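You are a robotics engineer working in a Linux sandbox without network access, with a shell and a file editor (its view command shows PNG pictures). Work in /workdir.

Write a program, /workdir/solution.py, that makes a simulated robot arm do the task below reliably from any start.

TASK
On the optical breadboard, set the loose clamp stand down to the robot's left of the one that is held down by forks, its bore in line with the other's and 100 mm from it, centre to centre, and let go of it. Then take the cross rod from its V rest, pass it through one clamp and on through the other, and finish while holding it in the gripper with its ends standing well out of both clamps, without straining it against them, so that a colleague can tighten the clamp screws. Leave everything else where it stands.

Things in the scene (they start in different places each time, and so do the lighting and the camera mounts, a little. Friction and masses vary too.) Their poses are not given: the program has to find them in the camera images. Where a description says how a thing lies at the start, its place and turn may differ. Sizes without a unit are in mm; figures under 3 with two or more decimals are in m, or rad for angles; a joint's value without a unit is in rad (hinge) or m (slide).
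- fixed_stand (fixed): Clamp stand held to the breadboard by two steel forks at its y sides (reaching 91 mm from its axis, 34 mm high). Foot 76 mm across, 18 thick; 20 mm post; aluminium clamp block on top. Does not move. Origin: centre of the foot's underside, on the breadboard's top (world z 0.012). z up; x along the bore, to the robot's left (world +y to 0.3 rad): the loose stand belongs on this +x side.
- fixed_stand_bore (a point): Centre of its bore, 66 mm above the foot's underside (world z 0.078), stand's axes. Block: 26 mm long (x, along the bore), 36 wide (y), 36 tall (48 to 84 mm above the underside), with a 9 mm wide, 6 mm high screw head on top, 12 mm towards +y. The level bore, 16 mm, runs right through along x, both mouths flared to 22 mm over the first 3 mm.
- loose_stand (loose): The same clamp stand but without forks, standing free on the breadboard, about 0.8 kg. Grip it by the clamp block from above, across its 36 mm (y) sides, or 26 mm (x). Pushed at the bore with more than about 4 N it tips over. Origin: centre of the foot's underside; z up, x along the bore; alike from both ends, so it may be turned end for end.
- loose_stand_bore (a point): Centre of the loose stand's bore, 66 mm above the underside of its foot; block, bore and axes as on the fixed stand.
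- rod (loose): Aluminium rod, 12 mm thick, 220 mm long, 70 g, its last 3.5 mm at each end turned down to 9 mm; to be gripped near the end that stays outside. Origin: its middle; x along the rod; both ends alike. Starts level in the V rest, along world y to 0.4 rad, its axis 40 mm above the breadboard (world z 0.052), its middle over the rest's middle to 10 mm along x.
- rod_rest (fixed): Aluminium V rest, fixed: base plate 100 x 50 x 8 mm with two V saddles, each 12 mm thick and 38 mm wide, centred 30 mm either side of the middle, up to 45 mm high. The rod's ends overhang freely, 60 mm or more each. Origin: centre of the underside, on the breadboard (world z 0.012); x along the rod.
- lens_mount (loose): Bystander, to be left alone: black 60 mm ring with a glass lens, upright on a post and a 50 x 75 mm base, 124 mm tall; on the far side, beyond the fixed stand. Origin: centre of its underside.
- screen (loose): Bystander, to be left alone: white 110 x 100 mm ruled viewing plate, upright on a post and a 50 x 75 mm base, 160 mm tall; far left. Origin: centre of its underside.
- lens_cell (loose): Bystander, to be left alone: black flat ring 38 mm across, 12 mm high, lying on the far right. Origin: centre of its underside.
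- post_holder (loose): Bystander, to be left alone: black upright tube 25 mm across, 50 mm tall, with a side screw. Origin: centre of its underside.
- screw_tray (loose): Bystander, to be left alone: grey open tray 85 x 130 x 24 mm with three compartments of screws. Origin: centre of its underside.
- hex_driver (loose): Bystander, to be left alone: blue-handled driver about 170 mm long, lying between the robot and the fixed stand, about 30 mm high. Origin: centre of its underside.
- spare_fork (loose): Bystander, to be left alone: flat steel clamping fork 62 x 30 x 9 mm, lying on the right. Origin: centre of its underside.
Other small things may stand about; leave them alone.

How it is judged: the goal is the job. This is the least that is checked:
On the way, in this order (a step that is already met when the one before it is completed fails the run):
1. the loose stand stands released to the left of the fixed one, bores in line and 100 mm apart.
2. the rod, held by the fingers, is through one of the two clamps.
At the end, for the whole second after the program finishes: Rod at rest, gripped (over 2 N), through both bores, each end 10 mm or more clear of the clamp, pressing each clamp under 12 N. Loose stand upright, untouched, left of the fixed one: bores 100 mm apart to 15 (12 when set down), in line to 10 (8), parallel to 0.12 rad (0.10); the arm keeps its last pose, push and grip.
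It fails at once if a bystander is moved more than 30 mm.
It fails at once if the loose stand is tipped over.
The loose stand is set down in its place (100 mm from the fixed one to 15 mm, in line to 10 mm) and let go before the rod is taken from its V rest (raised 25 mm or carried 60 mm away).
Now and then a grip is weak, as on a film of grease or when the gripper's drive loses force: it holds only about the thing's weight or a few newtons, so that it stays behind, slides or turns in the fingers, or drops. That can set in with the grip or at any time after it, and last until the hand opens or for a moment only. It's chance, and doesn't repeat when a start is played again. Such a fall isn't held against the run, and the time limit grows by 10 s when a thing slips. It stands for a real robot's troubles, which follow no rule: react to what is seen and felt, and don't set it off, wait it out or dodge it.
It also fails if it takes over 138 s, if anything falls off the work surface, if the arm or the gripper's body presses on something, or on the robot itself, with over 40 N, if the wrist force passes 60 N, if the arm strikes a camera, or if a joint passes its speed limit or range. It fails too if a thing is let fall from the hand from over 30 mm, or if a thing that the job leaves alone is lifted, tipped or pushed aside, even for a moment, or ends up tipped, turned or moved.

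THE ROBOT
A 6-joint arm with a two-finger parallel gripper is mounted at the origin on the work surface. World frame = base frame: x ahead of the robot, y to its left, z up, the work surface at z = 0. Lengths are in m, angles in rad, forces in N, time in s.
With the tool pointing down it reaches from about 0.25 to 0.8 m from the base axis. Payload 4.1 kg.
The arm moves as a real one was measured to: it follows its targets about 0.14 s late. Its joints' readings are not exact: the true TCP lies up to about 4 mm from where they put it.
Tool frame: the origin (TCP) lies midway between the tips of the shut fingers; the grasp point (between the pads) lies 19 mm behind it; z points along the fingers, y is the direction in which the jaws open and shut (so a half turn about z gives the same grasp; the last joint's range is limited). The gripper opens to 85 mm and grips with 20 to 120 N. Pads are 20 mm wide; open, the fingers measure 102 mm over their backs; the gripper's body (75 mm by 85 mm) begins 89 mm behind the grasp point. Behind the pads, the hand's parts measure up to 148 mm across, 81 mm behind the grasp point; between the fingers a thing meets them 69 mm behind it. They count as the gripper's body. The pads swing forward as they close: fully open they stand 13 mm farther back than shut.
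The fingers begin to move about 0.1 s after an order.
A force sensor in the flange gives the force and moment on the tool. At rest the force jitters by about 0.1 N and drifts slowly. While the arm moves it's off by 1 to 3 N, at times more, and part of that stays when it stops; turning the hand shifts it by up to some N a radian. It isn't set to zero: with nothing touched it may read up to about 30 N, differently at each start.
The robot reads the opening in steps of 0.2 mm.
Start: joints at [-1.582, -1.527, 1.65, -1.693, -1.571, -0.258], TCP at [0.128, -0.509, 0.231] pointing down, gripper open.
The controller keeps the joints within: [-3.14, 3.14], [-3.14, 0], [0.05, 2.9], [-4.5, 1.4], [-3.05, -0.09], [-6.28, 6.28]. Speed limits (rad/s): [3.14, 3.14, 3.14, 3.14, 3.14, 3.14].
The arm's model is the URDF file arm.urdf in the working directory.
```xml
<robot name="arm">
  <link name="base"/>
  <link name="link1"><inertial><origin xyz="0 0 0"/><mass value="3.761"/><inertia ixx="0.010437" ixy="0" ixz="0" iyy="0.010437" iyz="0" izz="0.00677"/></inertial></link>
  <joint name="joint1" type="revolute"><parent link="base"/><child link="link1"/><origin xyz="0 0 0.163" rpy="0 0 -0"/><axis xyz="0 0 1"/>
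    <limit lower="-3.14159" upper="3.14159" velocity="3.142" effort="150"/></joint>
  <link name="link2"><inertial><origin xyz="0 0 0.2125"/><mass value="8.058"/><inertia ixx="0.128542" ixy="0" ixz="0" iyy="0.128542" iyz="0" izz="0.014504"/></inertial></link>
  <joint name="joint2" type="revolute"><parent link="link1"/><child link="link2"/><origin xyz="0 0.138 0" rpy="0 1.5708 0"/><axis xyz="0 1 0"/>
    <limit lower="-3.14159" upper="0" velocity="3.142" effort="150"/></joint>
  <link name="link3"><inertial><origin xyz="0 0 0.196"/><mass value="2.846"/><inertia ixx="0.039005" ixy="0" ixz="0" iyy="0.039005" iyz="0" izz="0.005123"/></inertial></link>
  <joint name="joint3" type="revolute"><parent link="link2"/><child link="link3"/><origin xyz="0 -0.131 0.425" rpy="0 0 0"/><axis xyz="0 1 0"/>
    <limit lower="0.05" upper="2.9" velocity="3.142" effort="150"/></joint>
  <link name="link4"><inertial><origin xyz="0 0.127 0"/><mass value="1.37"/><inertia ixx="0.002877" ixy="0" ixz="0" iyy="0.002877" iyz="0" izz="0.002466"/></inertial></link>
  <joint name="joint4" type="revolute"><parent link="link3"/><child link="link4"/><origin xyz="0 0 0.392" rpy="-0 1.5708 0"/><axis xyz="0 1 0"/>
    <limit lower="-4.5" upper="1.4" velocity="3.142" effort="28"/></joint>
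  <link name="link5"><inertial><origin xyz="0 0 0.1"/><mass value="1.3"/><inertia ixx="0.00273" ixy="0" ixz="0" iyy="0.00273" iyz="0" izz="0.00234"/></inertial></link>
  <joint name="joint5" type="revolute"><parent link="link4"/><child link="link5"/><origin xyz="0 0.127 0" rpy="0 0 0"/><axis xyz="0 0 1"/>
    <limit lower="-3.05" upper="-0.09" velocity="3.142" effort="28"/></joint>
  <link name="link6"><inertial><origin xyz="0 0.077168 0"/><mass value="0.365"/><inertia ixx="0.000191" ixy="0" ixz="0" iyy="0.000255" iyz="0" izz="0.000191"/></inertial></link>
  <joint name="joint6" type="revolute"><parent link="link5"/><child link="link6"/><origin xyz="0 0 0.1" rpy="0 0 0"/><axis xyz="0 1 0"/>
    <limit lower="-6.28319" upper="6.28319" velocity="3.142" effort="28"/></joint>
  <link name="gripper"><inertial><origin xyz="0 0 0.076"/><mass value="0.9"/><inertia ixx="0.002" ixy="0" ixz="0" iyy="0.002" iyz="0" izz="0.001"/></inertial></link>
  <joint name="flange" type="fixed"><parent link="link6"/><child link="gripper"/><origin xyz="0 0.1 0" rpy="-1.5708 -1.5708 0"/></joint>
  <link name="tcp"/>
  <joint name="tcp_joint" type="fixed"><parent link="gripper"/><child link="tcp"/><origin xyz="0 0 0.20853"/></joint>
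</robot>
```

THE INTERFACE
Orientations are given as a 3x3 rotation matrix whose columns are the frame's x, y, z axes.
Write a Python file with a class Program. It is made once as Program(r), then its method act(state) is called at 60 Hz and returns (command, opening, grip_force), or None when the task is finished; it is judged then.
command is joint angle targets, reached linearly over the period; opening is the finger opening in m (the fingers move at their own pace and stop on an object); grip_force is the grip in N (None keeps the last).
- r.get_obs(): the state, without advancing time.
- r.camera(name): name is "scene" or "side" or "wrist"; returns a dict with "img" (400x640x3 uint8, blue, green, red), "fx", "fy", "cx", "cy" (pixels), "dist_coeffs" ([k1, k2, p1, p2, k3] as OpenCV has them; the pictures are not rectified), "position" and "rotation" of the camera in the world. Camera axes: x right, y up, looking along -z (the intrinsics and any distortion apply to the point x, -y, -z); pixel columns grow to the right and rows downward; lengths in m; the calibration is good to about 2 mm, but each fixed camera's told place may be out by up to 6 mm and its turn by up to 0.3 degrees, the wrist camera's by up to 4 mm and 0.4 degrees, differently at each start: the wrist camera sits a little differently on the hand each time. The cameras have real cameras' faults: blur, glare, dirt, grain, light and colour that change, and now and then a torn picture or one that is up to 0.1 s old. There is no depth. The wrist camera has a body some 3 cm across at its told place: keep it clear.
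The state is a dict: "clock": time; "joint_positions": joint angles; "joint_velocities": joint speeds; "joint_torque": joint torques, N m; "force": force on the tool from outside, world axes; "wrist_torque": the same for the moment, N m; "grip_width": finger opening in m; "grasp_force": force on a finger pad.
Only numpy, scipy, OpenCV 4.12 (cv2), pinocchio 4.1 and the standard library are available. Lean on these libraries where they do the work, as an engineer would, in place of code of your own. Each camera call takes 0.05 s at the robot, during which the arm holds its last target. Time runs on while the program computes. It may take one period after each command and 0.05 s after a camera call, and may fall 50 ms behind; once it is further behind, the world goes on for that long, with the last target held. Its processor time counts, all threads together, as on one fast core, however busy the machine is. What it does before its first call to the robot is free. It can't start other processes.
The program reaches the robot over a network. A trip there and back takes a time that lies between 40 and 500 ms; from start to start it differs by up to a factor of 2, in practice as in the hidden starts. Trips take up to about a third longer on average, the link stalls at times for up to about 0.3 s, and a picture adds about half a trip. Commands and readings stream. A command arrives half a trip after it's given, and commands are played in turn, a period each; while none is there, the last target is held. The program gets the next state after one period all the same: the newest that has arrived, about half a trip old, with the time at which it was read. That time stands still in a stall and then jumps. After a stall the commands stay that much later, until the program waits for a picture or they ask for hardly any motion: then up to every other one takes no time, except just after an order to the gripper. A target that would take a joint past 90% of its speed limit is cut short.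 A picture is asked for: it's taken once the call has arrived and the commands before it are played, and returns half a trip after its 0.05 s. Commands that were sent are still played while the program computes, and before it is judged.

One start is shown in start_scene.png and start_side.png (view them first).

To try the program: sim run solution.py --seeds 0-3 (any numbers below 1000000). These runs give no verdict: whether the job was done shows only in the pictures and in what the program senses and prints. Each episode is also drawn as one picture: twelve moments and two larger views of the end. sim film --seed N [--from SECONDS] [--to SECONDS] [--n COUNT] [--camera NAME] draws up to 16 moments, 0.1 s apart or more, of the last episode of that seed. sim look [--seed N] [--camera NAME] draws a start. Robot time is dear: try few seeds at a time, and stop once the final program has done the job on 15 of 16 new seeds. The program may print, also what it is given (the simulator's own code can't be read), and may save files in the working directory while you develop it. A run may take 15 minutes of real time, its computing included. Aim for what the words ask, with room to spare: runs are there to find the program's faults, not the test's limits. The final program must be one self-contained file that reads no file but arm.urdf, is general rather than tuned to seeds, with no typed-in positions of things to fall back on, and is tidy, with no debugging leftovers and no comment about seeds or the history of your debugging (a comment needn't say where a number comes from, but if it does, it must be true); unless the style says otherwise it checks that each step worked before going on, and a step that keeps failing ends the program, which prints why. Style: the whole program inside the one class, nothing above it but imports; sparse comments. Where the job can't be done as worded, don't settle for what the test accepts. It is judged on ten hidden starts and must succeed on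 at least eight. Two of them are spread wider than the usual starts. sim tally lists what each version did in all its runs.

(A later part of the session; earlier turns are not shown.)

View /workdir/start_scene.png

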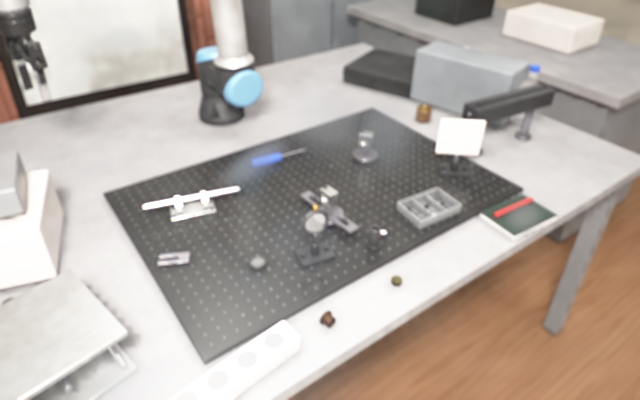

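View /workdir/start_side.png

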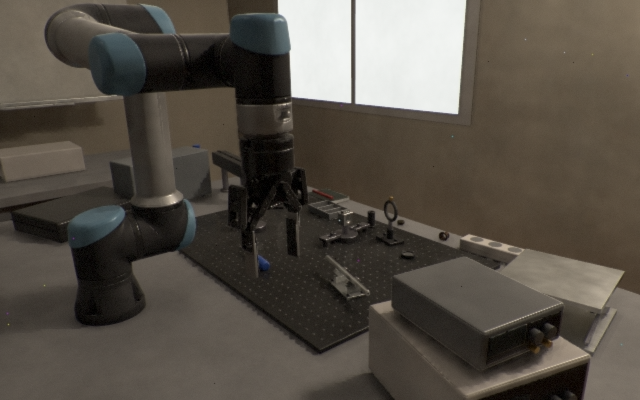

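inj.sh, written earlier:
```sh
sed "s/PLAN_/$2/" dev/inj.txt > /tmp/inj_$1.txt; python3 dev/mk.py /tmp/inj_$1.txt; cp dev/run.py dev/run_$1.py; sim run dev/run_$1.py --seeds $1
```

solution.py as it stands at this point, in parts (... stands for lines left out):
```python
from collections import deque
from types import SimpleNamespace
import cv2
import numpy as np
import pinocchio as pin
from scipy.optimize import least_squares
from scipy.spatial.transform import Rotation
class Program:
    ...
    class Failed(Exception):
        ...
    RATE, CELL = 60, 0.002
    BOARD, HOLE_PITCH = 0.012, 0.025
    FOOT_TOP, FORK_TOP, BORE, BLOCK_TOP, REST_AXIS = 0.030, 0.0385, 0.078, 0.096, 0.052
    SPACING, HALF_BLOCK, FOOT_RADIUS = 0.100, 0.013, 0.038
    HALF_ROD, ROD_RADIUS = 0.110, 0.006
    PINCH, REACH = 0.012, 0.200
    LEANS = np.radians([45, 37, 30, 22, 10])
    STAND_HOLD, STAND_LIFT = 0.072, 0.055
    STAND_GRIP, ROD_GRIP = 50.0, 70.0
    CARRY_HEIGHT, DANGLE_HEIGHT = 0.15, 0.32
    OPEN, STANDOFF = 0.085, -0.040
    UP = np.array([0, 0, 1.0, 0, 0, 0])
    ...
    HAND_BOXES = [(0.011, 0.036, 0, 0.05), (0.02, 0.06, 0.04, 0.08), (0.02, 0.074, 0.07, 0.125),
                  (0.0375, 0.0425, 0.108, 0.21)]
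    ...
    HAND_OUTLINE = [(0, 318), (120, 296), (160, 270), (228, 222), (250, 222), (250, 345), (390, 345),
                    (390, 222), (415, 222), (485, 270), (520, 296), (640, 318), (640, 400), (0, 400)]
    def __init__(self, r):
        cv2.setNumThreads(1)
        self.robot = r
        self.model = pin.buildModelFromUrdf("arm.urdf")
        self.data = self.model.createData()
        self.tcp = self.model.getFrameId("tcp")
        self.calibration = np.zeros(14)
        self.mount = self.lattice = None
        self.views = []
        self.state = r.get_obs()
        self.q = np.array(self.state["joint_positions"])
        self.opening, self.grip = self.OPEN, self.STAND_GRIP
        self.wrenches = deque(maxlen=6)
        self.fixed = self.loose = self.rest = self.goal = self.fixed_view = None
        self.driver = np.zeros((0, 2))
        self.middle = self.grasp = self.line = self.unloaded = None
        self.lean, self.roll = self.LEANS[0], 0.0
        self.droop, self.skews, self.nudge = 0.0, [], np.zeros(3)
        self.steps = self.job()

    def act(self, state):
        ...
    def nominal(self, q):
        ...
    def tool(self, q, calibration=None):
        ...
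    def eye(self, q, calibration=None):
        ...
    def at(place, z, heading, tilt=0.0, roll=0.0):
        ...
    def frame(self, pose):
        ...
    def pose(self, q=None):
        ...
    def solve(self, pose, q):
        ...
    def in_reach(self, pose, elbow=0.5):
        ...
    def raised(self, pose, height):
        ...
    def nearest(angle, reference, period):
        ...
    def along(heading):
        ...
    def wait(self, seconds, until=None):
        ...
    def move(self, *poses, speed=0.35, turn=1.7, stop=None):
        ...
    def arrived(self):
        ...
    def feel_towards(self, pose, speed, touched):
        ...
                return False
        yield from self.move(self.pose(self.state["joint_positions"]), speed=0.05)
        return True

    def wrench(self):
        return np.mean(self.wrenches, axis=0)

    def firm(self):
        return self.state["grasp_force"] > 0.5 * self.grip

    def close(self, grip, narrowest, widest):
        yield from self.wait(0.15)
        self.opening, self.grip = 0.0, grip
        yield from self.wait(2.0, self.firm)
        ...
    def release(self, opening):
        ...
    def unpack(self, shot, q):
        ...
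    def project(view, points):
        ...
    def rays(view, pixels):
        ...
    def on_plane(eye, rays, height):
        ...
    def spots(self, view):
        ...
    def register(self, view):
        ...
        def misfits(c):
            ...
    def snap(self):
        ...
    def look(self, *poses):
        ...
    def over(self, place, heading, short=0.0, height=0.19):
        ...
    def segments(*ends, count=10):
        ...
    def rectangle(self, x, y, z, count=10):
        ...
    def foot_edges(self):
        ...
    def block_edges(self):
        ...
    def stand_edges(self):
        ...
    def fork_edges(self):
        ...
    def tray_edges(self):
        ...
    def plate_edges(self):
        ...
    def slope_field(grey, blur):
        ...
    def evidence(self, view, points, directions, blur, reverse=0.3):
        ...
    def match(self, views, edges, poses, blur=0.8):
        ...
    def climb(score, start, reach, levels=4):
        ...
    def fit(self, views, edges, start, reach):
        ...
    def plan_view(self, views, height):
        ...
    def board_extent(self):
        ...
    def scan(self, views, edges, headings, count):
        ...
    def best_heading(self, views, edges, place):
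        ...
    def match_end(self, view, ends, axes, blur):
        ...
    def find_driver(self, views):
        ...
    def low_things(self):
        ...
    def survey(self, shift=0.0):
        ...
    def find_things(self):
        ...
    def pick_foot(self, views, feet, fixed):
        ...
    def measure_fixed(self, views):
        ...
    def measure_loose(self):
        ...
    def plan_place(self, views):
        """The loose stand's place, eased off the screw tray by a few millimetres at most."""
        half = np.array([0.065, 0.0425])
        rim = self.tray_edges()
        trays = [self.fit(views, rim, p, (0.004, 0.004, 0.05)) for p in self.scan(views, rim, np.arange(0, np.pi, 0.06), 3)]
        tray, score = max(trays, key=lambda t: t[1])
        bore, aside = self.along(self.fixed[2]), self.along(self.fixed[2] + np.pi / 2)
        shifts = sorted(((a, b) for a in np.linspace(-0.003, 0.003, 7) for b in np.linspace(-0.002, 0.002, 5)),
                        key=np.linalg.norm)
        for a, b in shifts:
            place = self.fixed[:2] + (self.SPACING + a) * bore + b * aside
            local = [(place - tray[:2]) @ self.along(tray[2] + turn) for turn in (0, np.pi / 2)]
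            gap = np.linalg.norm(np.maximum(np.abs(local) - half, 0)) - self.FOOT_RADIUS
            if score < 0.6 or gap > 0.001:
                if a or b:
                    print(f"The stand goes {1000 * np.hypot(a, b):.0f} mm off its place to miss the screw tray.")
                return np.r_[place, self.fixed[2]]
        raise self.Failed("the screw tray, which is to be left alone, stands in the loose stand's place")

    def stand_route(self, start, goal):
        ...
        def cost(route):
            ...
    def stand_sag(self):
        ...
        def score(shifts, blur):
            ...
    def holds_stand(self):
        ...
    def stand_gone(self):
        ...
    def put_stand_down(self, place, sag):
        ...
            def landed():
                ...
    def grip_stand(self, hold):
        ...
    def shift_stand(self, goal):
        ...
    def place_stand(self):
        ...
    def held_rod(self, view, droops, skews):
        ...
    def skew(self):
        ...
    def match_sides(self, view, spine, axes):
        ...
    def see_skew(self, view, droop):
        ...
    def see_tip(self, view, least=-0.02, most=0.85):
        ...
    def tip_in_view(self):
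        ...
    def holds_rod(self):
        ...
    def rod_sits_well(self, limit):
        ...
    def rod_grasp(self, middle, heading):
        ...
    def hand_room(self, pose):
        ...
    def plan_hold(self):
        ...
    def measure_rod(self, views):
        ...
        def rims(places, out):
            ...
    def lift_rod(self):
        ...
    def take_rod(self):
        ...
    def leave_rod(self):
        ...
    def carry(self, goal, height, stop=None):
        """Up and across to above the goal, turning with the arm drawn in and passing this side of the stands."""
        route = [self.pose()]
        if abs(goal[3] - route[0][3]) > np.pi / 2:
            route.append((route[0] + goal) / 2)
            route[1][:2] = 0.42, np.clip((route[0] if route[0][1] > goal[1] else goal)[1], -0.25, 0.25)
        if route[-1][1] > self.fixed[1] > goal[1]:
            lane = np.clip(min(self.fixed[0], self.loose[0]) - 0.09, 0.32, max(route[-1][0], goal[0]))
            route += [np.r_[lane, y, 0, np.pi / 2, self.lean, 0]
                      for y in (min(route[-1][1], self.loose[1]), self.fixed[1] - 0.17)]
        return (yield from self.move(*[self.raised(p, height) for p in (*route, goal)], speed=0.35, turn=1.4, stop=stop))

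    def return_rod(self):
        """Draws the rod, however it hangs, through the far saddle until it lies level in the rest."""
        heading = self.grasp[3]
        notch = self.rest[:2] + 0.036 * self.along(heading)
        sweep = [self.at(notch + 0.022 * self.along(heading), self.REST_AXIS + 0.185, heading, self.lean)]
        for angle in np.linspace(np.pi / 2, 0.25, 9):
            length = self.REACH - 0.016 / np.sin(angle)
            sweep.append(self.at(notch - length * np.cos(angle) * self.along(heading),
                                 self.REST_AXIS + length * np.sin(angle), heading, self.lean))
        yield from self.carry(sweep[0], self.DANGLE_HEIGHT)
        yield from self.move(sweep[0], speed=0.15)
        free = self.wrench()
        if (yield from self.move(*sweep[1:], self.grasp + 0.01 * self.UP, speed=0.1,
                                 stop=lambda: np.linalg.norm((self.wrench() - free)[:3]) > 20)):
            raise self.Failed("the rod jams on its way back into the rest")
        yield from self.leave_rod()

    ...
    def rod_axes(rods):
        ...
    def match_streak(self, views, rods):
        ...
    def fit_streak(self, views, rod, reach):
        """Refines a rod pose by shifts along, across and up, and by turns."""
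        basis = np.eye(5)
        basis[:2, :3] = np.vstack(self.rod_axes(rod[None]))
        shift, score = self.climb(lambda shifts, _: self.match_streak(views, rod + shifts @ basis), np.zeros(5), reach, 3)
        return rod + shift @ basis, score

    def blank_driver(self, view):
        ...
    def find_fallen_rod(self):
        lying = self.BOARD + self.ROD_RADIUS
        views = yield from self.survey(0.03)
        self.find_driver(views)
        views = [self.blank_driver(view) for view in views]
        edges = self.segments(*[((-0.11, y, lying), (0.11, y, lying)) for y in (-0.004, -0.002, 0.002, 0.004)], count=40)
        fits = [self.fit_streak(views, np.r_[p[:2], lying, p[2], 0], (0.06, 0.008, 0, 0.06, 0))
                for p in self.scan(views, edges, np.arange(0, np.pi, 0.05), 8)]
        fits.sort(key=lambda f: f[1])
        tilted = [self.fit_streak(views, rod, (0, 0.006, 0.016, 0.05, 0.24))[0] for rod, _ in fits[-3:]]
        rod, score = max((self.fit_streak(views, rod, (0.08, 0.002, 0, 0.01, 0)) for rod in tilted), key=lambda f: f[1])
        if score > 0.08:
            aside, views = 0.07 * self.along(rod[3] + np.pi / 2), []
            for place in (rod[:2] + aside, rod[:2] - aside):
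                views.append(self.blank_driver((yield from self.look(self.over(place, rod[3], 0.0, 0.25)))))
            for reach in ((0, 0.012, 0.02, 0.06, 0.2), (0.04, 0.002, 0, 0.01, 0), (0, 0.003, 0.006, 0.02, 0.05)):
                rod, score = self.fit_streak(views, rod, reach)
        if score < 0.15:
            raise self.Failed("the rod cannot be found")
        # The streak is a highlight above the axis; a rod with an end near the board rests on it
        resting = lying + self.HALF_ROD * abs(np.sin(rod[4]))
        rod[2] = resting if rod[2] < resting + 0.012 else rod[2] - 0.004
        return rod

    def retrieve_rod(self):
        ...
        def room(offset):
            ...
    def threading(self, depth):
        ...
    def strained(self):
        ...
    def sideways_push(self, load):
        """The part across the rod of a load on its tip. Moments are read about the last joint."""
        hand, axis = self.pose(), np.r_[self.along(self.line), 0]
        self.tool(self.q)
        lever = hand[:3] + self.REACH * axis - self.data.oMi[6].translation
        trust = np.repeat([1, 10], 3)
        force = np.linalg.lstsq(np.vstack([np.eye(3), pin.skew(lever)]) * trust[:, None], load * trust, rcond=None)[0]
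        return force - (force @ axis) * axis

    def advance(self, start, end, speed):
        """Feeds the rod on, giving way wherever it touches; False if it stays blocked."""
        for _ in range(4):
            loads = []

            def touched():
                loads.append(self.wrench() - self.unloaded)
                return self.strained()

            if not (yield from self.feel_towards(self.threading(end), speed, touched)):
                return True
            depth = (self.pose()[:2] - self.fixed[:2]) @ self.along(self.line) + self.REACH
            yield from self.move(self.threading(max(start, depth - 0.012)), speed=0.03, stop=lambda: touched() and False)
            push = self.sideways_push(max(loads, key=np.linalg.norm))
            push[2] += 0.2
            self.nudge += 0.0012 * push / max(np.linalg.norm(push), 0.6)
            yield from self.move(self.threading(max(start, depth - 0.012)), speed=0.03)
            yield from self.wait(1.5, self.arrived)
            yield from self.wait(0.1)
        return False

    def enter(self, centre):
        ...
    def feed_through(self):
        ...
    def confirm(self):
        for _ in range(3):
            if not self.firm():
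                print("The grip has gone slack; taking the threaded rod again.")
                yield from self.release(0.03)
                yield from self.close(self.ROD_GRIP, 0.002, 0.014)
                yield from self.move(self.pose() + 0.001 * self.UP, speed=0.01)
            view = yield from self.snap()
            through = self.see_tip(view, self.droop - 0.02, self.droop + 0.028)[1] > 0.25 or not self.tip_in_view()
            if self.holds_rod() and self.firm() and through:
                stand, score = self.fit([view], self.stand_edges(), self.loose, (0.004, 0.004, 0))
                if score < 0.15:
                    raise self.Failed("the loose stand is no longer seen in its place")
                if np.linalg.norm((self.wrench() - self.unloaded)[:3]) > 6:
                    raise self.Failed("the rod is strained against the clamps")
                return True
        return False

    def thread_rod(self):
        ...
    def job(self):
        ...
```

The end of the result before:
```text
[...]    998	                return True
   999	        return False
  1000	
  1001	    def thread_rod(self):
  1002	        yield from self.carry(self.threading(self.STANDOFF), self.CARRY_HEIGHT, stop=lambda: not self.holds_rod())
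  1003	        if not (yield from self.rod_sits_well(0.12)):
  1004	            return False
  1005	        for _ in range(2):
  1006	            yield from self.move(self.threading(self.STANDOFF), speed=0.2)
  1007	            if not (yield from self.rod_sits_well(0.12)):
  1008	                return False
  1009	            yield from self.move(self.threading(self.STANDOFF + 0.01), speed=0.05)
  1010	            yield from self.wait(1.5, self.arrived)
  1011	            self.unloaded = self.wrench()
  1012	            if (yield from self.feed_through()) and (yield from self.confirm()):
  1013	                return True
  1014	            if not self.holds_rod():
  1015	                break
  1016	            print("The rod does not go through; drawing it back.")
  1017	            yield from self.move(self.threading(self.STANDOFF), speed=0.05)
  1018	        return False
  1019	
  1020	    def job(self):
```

```bash
cd /workdir && cat -n solution.py | sed -n '766,780p;1018,1070p'; sim tally | tail -40
```

```text
   766	        yield from self.move(self.rod_grasp(self.middle, heading) + 0.085 * self.UP)
   767	        for _ in range(5):
   768	            self.grasp, free = self.rod_grasp(self.middle, heading), self.wrench()
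   769	            if (yield from self.move(self.grasp, speed=0.1, stop=lambda: np.linalg.norm((self.wrench() - free)[:3]) > 8)):
   770	                raise self.Failed("something is in the way of the rod's end")
   771	            if (yield from self.close(self.ROD_GRIP, 0.002, 0.014)) and (yield from self.lift_rod()):
   772	                return True
   773	            print("The rod slipped in its rest; taking it again.")
   774	            yield from self.release(0.04)
   775	            if not self.measure_rod([(yield from self.look(self.grasp + 0.05 * self.UP))]):
   776	                yield from self.leave_rod()
   777	                return False
   778	        raise self.Failed("the rod keeps slipping")
   779	
   780	    def leave_rod(self):
  1018	        return False
  1019	
  1020	    def job(self):
  1021	        yield from self.find_things()
  1022	        self.fixed_view = yield from self.look(
  1023	            self.at(self.fixed[:2] - 0.11 * self.along(self.fixed[2]), 0.19, self.fixed[2], 0.5, -0.3))
  1024	        self.measure_fixed([])
  1025	        self.goal = self.plan_place([self.fixed_view])
  1026	        for _ in range(4):
  1027	            yield from self.place_stand()
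  1028	            if (yield from self.take_rod()) and (yield from self.thread_rod()):
  1029	                print("Done: the rod is held through both clamps.")
  1030	                return
  1031	            if self.opening == 0 and self.holds_rod():
  1032	                print("The rod has slipped; it goes back to its rest.")
  1033	                yield from self.return_rod()
  1034	            else:
  1035	                print("The rod is neither in the hand nor in its rest; looking for it.")
  1036	                yield from self.retrieve_rod()
  1037	        raise self.Failed("the rod cannot be taken and threaded")
versions 1-5: 11 runs
version 6, dev/run.py: 4 runs, on seeds 1,6-8; peak wrist force 21 N, highest fall 0 mm, largest shift of a thing to be left alone 0 mm
version 7, dev/run_9.py: 1 runs, on seeds 9; peak wrist force 9 N, highest fall 39 mm, largest shift of a thing to be left alone 0 mm
version 8, dev/run_10.py: 1 runs, on seeds 10; peak wrist force 15 N, highest fall 208 mm, largest shift of a thing to be left alone 9 mm
version 9, dev/run_9.py: 1 runs, on seeds 9; peak wrist force 16 N, highest fall 29 mm, largest shift of a thing to be left alone 0 mm
version 10, dev/run_11.py: 1 runs, on seeds 11; peak wrist force 35 N, highest fall 140 mm, largest shift of a thing to be left alone 5 mm
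version 11, dev/run_11.py: 1 runs, on seeds 11; peak wrist force 23 N, highest fall 0 mm, largest shift of a thing to be left alone 0 mm
version 12, dev/run_12.py: 1 runs, on seeds 12; peak wrist force 64 N, highest fall 0 mm, largest shift of a thing to be left alone 0 mm
version 13, dev/run_13.py: 1 runs, on seeds 13; peak wrist force 16 N, highest fall 24 mm, largest shift of a thing to be left alone 0 mm
version 14, dev/run_14.py: 1 runs, on seeds 14; peak wrist force 22 N, highest fall 0 mm, largest shift of a thing to be left alone 0 mm
version 15, dev/run_15.py: 1 runs, on seeds 15; peak wrist force 2 N, highest fall 0 mm, largest shift of a thing to be left alone 0 mm
version 16, dev/run_11.py: 1 runs, on seeds 11; peak wrist force 23 N, highest fall 0 mm, largest shift of a thing to be left alone 0 mm
version 17, dev/run_16.py: 1 runs, on seeds 16; peak wrist force 21 N, highest fall 0 mm, largest shift of a thing to be left alone 0 mm
The program as it stands hasn't run.
```

```bash
cd /workdir && python3 - <<'EOF'
s=open('solution.py').read()
def rep(a,b):
    global s
    assert s.count(a)==1,(a,s.count(a))
    s=s.replace(a,b)
rep('''        trays = [self.fit(views, rim, p, (0.004, 0.004, 0.05)) for p in self.scan(views, rim, np.arange(0, np.pi, 0.06), 3)]
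        tray, score = max(trays, key=lambda t: t[1])
''','''        trays = self.scan(views, rim, np.arange(0, np.pi, 0.06), 3)
        tray, score = max((self.fit(views, rim, t, (0.004, 0.004, 0.05)) for t in trays), key=lambda t: t[1])
''')
rep('''    def firm(self):
''','''    def force_since(self, wrench):
        return np.linalg.norm((self.wrench() - wrench)[:3])

    def firm(self):
''')
rep('stop=lambda: np.linalg.norm((self.wrench() - free)[:3]) > 8)','stop=lambda: self.force_since(free) > 8)')
rep('stop=lambda: np.linalg.norm((self.wrench() - free)[:3]) > 20)','stop=lambda: self.force_since(free) > 20)')
rep('if np.linalg.norm((self.wrench() - self.unloaded)[:3]) > 6:','if self.force_since(self.unloaded) > 6:')
rep('''            route.append((route[0] + goal) / 2)
            route[1][:2] = 0.42, np.clip((route[0] if route[0][1] > goal[1] else goal)[1], -0.25, 0.25)
''','''            halfway = (route[0] + goal) / 2
            halfway[:2] = 0.42, np.clip(max(route[0][1], goal[1]), -0.25, 0.25)
            route.append(halfway)
''')
rep('''        return (yield from self.move(*[self.raised(p, height) for p in (*route, goal)], speed=0.35, turn=1.4, stop=stop))
''','''        return (yield from self.move(*[self.raised(p, height) for p in (*route, goal)], turn=1.4, stop=stop))
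''')
rep('''        shift, score = self.climb(lambda shifts, _: self.match_streak(views, rod + shifts @ basis), np.zeros(5), reach, 3)
''','''        shift, score = self.climb(lambda s, _: self.match_streak(views, rod + s @ basis), np.zeros(5), reach, 3)
''')
rep('''        edges = self.segments(*[((-0.11, y, lying), (0.11, y, lying)) for y in (-0.004, -0.002, 0.002, 0.004)], count=40)
''','''        stripes = [((-0.11, y, lying), (0.11, y, lying)) for y in (-0.004, -0.002, 0.002, 0.004)]
        edges = self.segments(*stripes, count=40)
''')
rep('''        hand, axis = self.pose(), np.r_[self.along(self.line), 0]
        self.tool(self.q)
        lever = hand[:3] + self.REACH * axis - self.data.oMi[6].translation
''','''        axis = np.r_[self.along(self.line), 0]
        tip = self.pose()[:3] + self.REACH * axis
        lever = tip - self.tool(self.q).act(self.last_joint)
''')
rep('''        self.calibration = np.zeros(14)
''','''        self.last_joint = self.model.frames[self.tcp].placement.inverse().translation
        self.calibration = np.zeros(14)
''')
rep('''        for _ in range(4):
            loads = []

            def touched():
                loads.append(self.wrench() - self.unloaded)
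                return self.strained()

            if not (yield from self.feel_towards(self.threading(end), speed, touched)):
                return True
            depth = (self.pose()[:2] - self.fixed[:2]) @ self.along(self.line) + self.REACH
            yield from self.move(self.threading(max(start, depth - 0.012)), speed=0.03, stop=lambda: touched() and False)
''','''        loads = []

        def note_load():
            loads.append(self.wrench() - self.unloaded)

        def touched():
            note_load()
            return self.strained()

        for _ in range(4):
            loads.clear()
            if not (yield from self.feel_towards(self.threading(end), speed, touched)):
                return True
            depth = (self.pose()[:2] - self.fixed[:2]) @ self.along(self.line) + self.REACH
            back = max(start, depth - 0.012)
            yield from self.move(self.threading(back), speed=0.03, stop=note_load)
''')
rep('''            yield from self.move(self.threading(max(start, depth - 0.012)), speed=0.03)
''','''            yield from self.move(self.threading(back), speed=0.03)
''')
open('solution.py','w').write(s)
EOF
awk 'length>120{print FILENAME": "FNR}' solution.py
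python3 - <<'EOF'
import pinocchio as pin, numpy as np
m=pin.buildModelFromUrdf('/workdir/arm.urdf');d=m.createData();t=m.getFrameId('tcp')
lj=m.frames[t].placement.inverse().translation
import gc; gc.collect()
q=np.random.rand(6);pin.framesForwardKinematics(m,d,q)
print(lj,d.oMf[t].act(lj),d.oMi[6].translation, lj.flags.owndata)
EOF
```

```text
[ 2.44728306e-17  3.67320510e-07 -3.08530000e-01] [ 0.29524044  0.15975588 -0.38688846] [ 0.29524044  0.15975588 -0.38688846] False
```

```bash
cd /workdir && sed -i 's/placement.inverse().translation$/placement.inverse().translation.copy()/' solution.py && grep -n last_joint solution.py && cp solution.py dev/cand1.py && sim run solution.py --seeds 100-103
```

```text
48:        self.last_joint = self.model.frames[self.tcp].placement.inverse().translation.copy()
935:        lever = tip - self.tool(self.q).act(self.last_joint)
seed 100: ran (63.71 s, 1.5 s of it while the program computed)
  peaks (forces smoothed over 0.04 s; joint_speed as a share of its limit): {'wrist_N': 15.78, 'joint_speed': 0.64}
  printed:
    Done: the rod is held through both clamps.
seed 101: ran (64.91 s, 1.55 s of it while the program computed)
  peaks (forces smoothed over 0.04 s; joint_speed as a share of its limit): {'wrist_N': 17.22, 'joint_speed': 0.65}
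  printed:
    Done: the rod is held through both clamps.
seed 102: stopped at 26.22 s: the force at the wrist passed 60 N (26.22 s, 1.43 s of it while the program computed)
  peaks (forces smoothed over 0.04 s; joint_speed as a share of its limit): {'wrist_N': 61.71, 'joint_speed': 0.57}
seed 103: ran (60.78 s, 1.44 s of it while the program computed)
  peaks (forces smoothed over 0.04 s; joint_speed as a share of its limit): {'wrist_N': 20.37, 'joint_speed': 0.61}
  printed:
    Done: the rod is held through both clamps.
seed 100 drawn, picture: /workdir/pics/film_30_100.png
seed 101 drawn, picture: /workdir/pics/film_30_101.png
seed 102 drawn, picture: /workdir/pics/film_30_102.png
seed 103 drawn, picture: /workdir/pics/film_30_103.png
4 run
```

View /workdir/pics/film_30_102.png

View /workdir/pics/film_30_100.png

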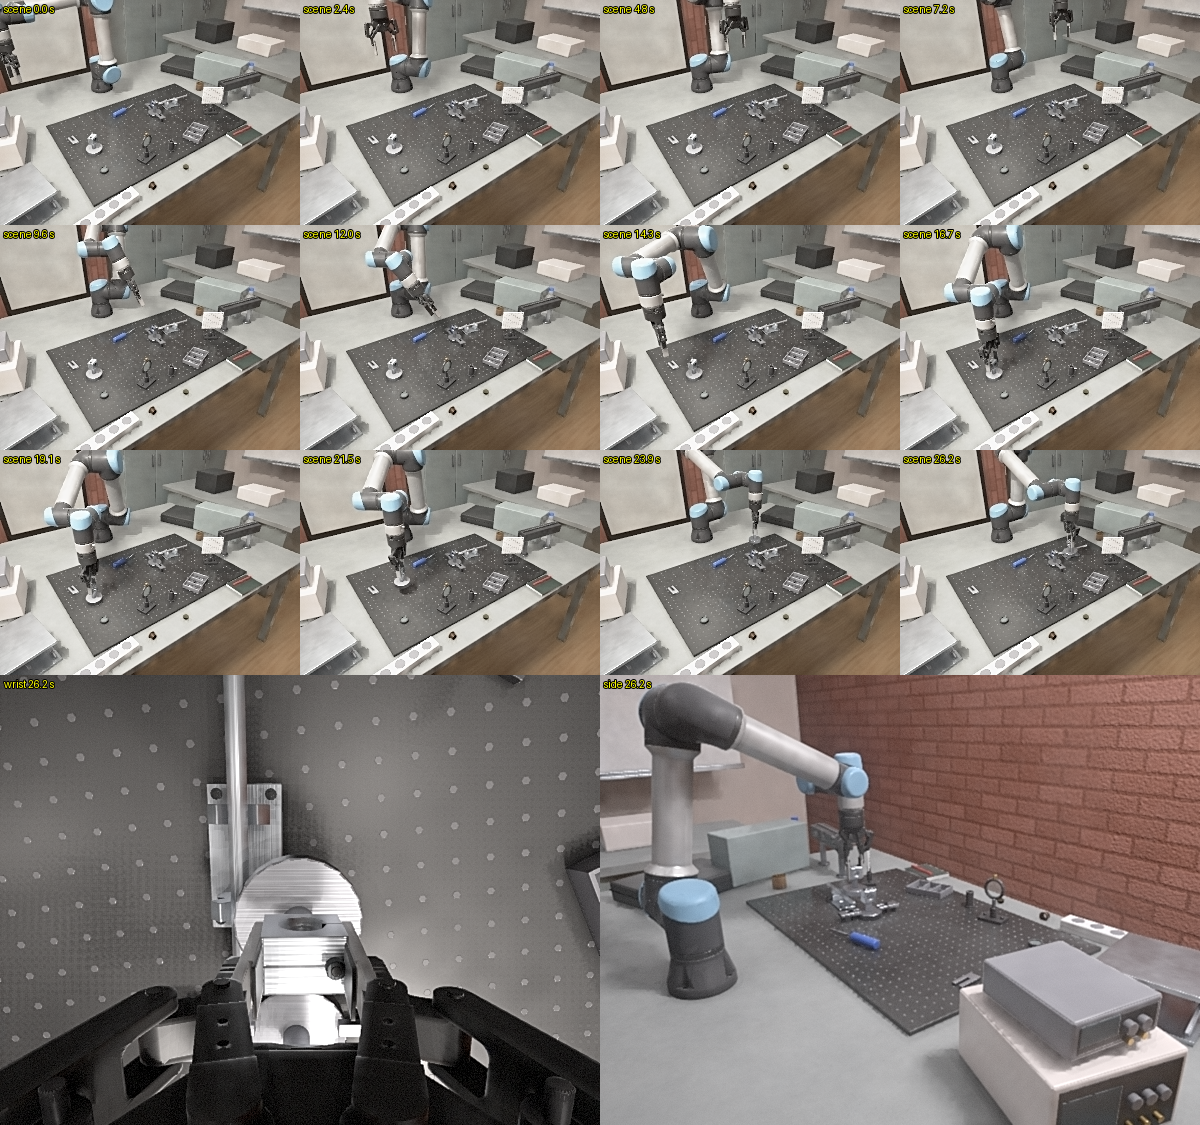

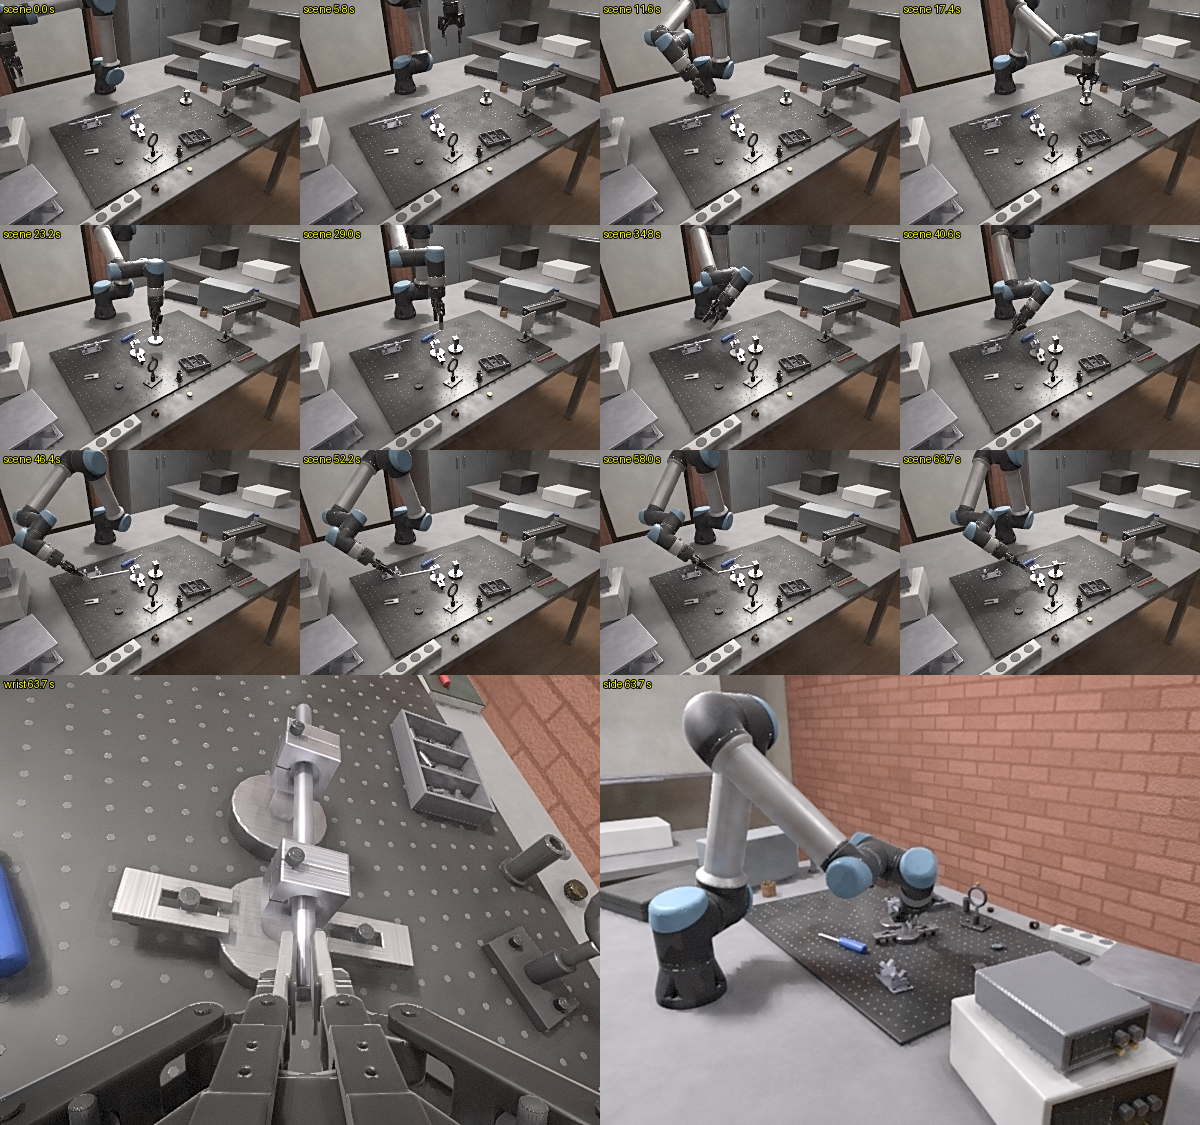

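```bash
cd /workdir && sim film --seed 102 --from 7 --to 26.2 --n 12 --camera wrist; sim look --seed 102 --camera scene; cat dev/mk.py; cat dev/off.py; cat dev/inj.sh
```

```text
picture: /workdir/pics/part_2_102.png
picture: /workdir/pics/look_41.png
import sys
s=open('solution.py').read().replace('class Program:','class Base:')
extra=open(sys.argv[1]).read() if len(sys.argv)>1 else ''
s+='''

import pickle,time
np.set_printoptions(precision=4,suppress=True,linewidth=170)
class Logged(Base):
    def __init__(s,r):
        s.shots=[];s.log=[];s.n='data/r_%d.pkl'%(time.time()*1e6%1e12);print(s.n);s.fh=open(s.n,'wb',buffering=0);super().__init__(r)
    def unpack(s,shot,q):
        pickle.dump(('shot',dict(shot,q=q.copy(),opening=s.opening,clock=s.state['clock'],cal=s.calibration.copy())),s.fh);return super().unpack(shot,q)
    def act(s,st):
        o=super().act(st)
        pickle.dump(('log',(s.q.copy(),st,s.opening,s.grip)),s.fh)
        return o
Program=Logged
'''+extra
open('dev/run.py','w').write(s)
import sys,pickle,glob,time,numpy as np,cv2
sys.path[:0]=['.','dev']
from solution import Program
from mont import mont
np.set_printoptions(precision=4,suppress=True,linewidth=160)
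class R:
    def get_obs(s): return {'joint_positions':np.zeros(6),'grasp_force':0,'grip_width':0,'clock':0}
def draw(p,v,edges,pose,half=90,k=4,ctr=None):
    c,s=np.cos(pose[2]),np.sin(pose[2]);P=edges[:,:3]@np.array([[c,s,0],[-s,c,0],[0,0,1]])+[*pose[:2],0]
    return drawp(p,v,P,half,k,ctr)
def drawp(p,v,P,half=90,k=4,ctr=None):
    u,w=p.project(v,P);cx,cy=(int(u.mean()),int(w.mean())) if ctr is None else ctr
    im=cv2.warpAffine(v.img,np.array([[k,0,-k*(cx-half)],[0,k,-k*(cy-half)]],float),(2*half*k,2*half*k),flags=cv2.INTER_CUBIC)
    for a,b in zip(u.ravel(),w.ravel()): cv2.circle(im,(int(round(k*(a-cx+half))),int(round(k*(b-cy+half)))),1,(0,0,255),-1)
    return im
def load(n):
    f=open(n,'rb');sh=[];log=[]
    while 1:
        try:k,v=pickle.load(f)
        except Exception:break
        (sh if k=='shot' else log).append(v)
    return sh,log
sed "s/PLAN_/$2/" dev/inj.txt > /tmp/inj_$1.txt; python3 dev/mk.py /tmp/inj_$1.txt; cp dev/run.py dev/run_$1.py; sim run dev/run_$1.py --seeds $1
```

View /workdir/pics/part_2_102.png

View /workdir/pics/look_41.png

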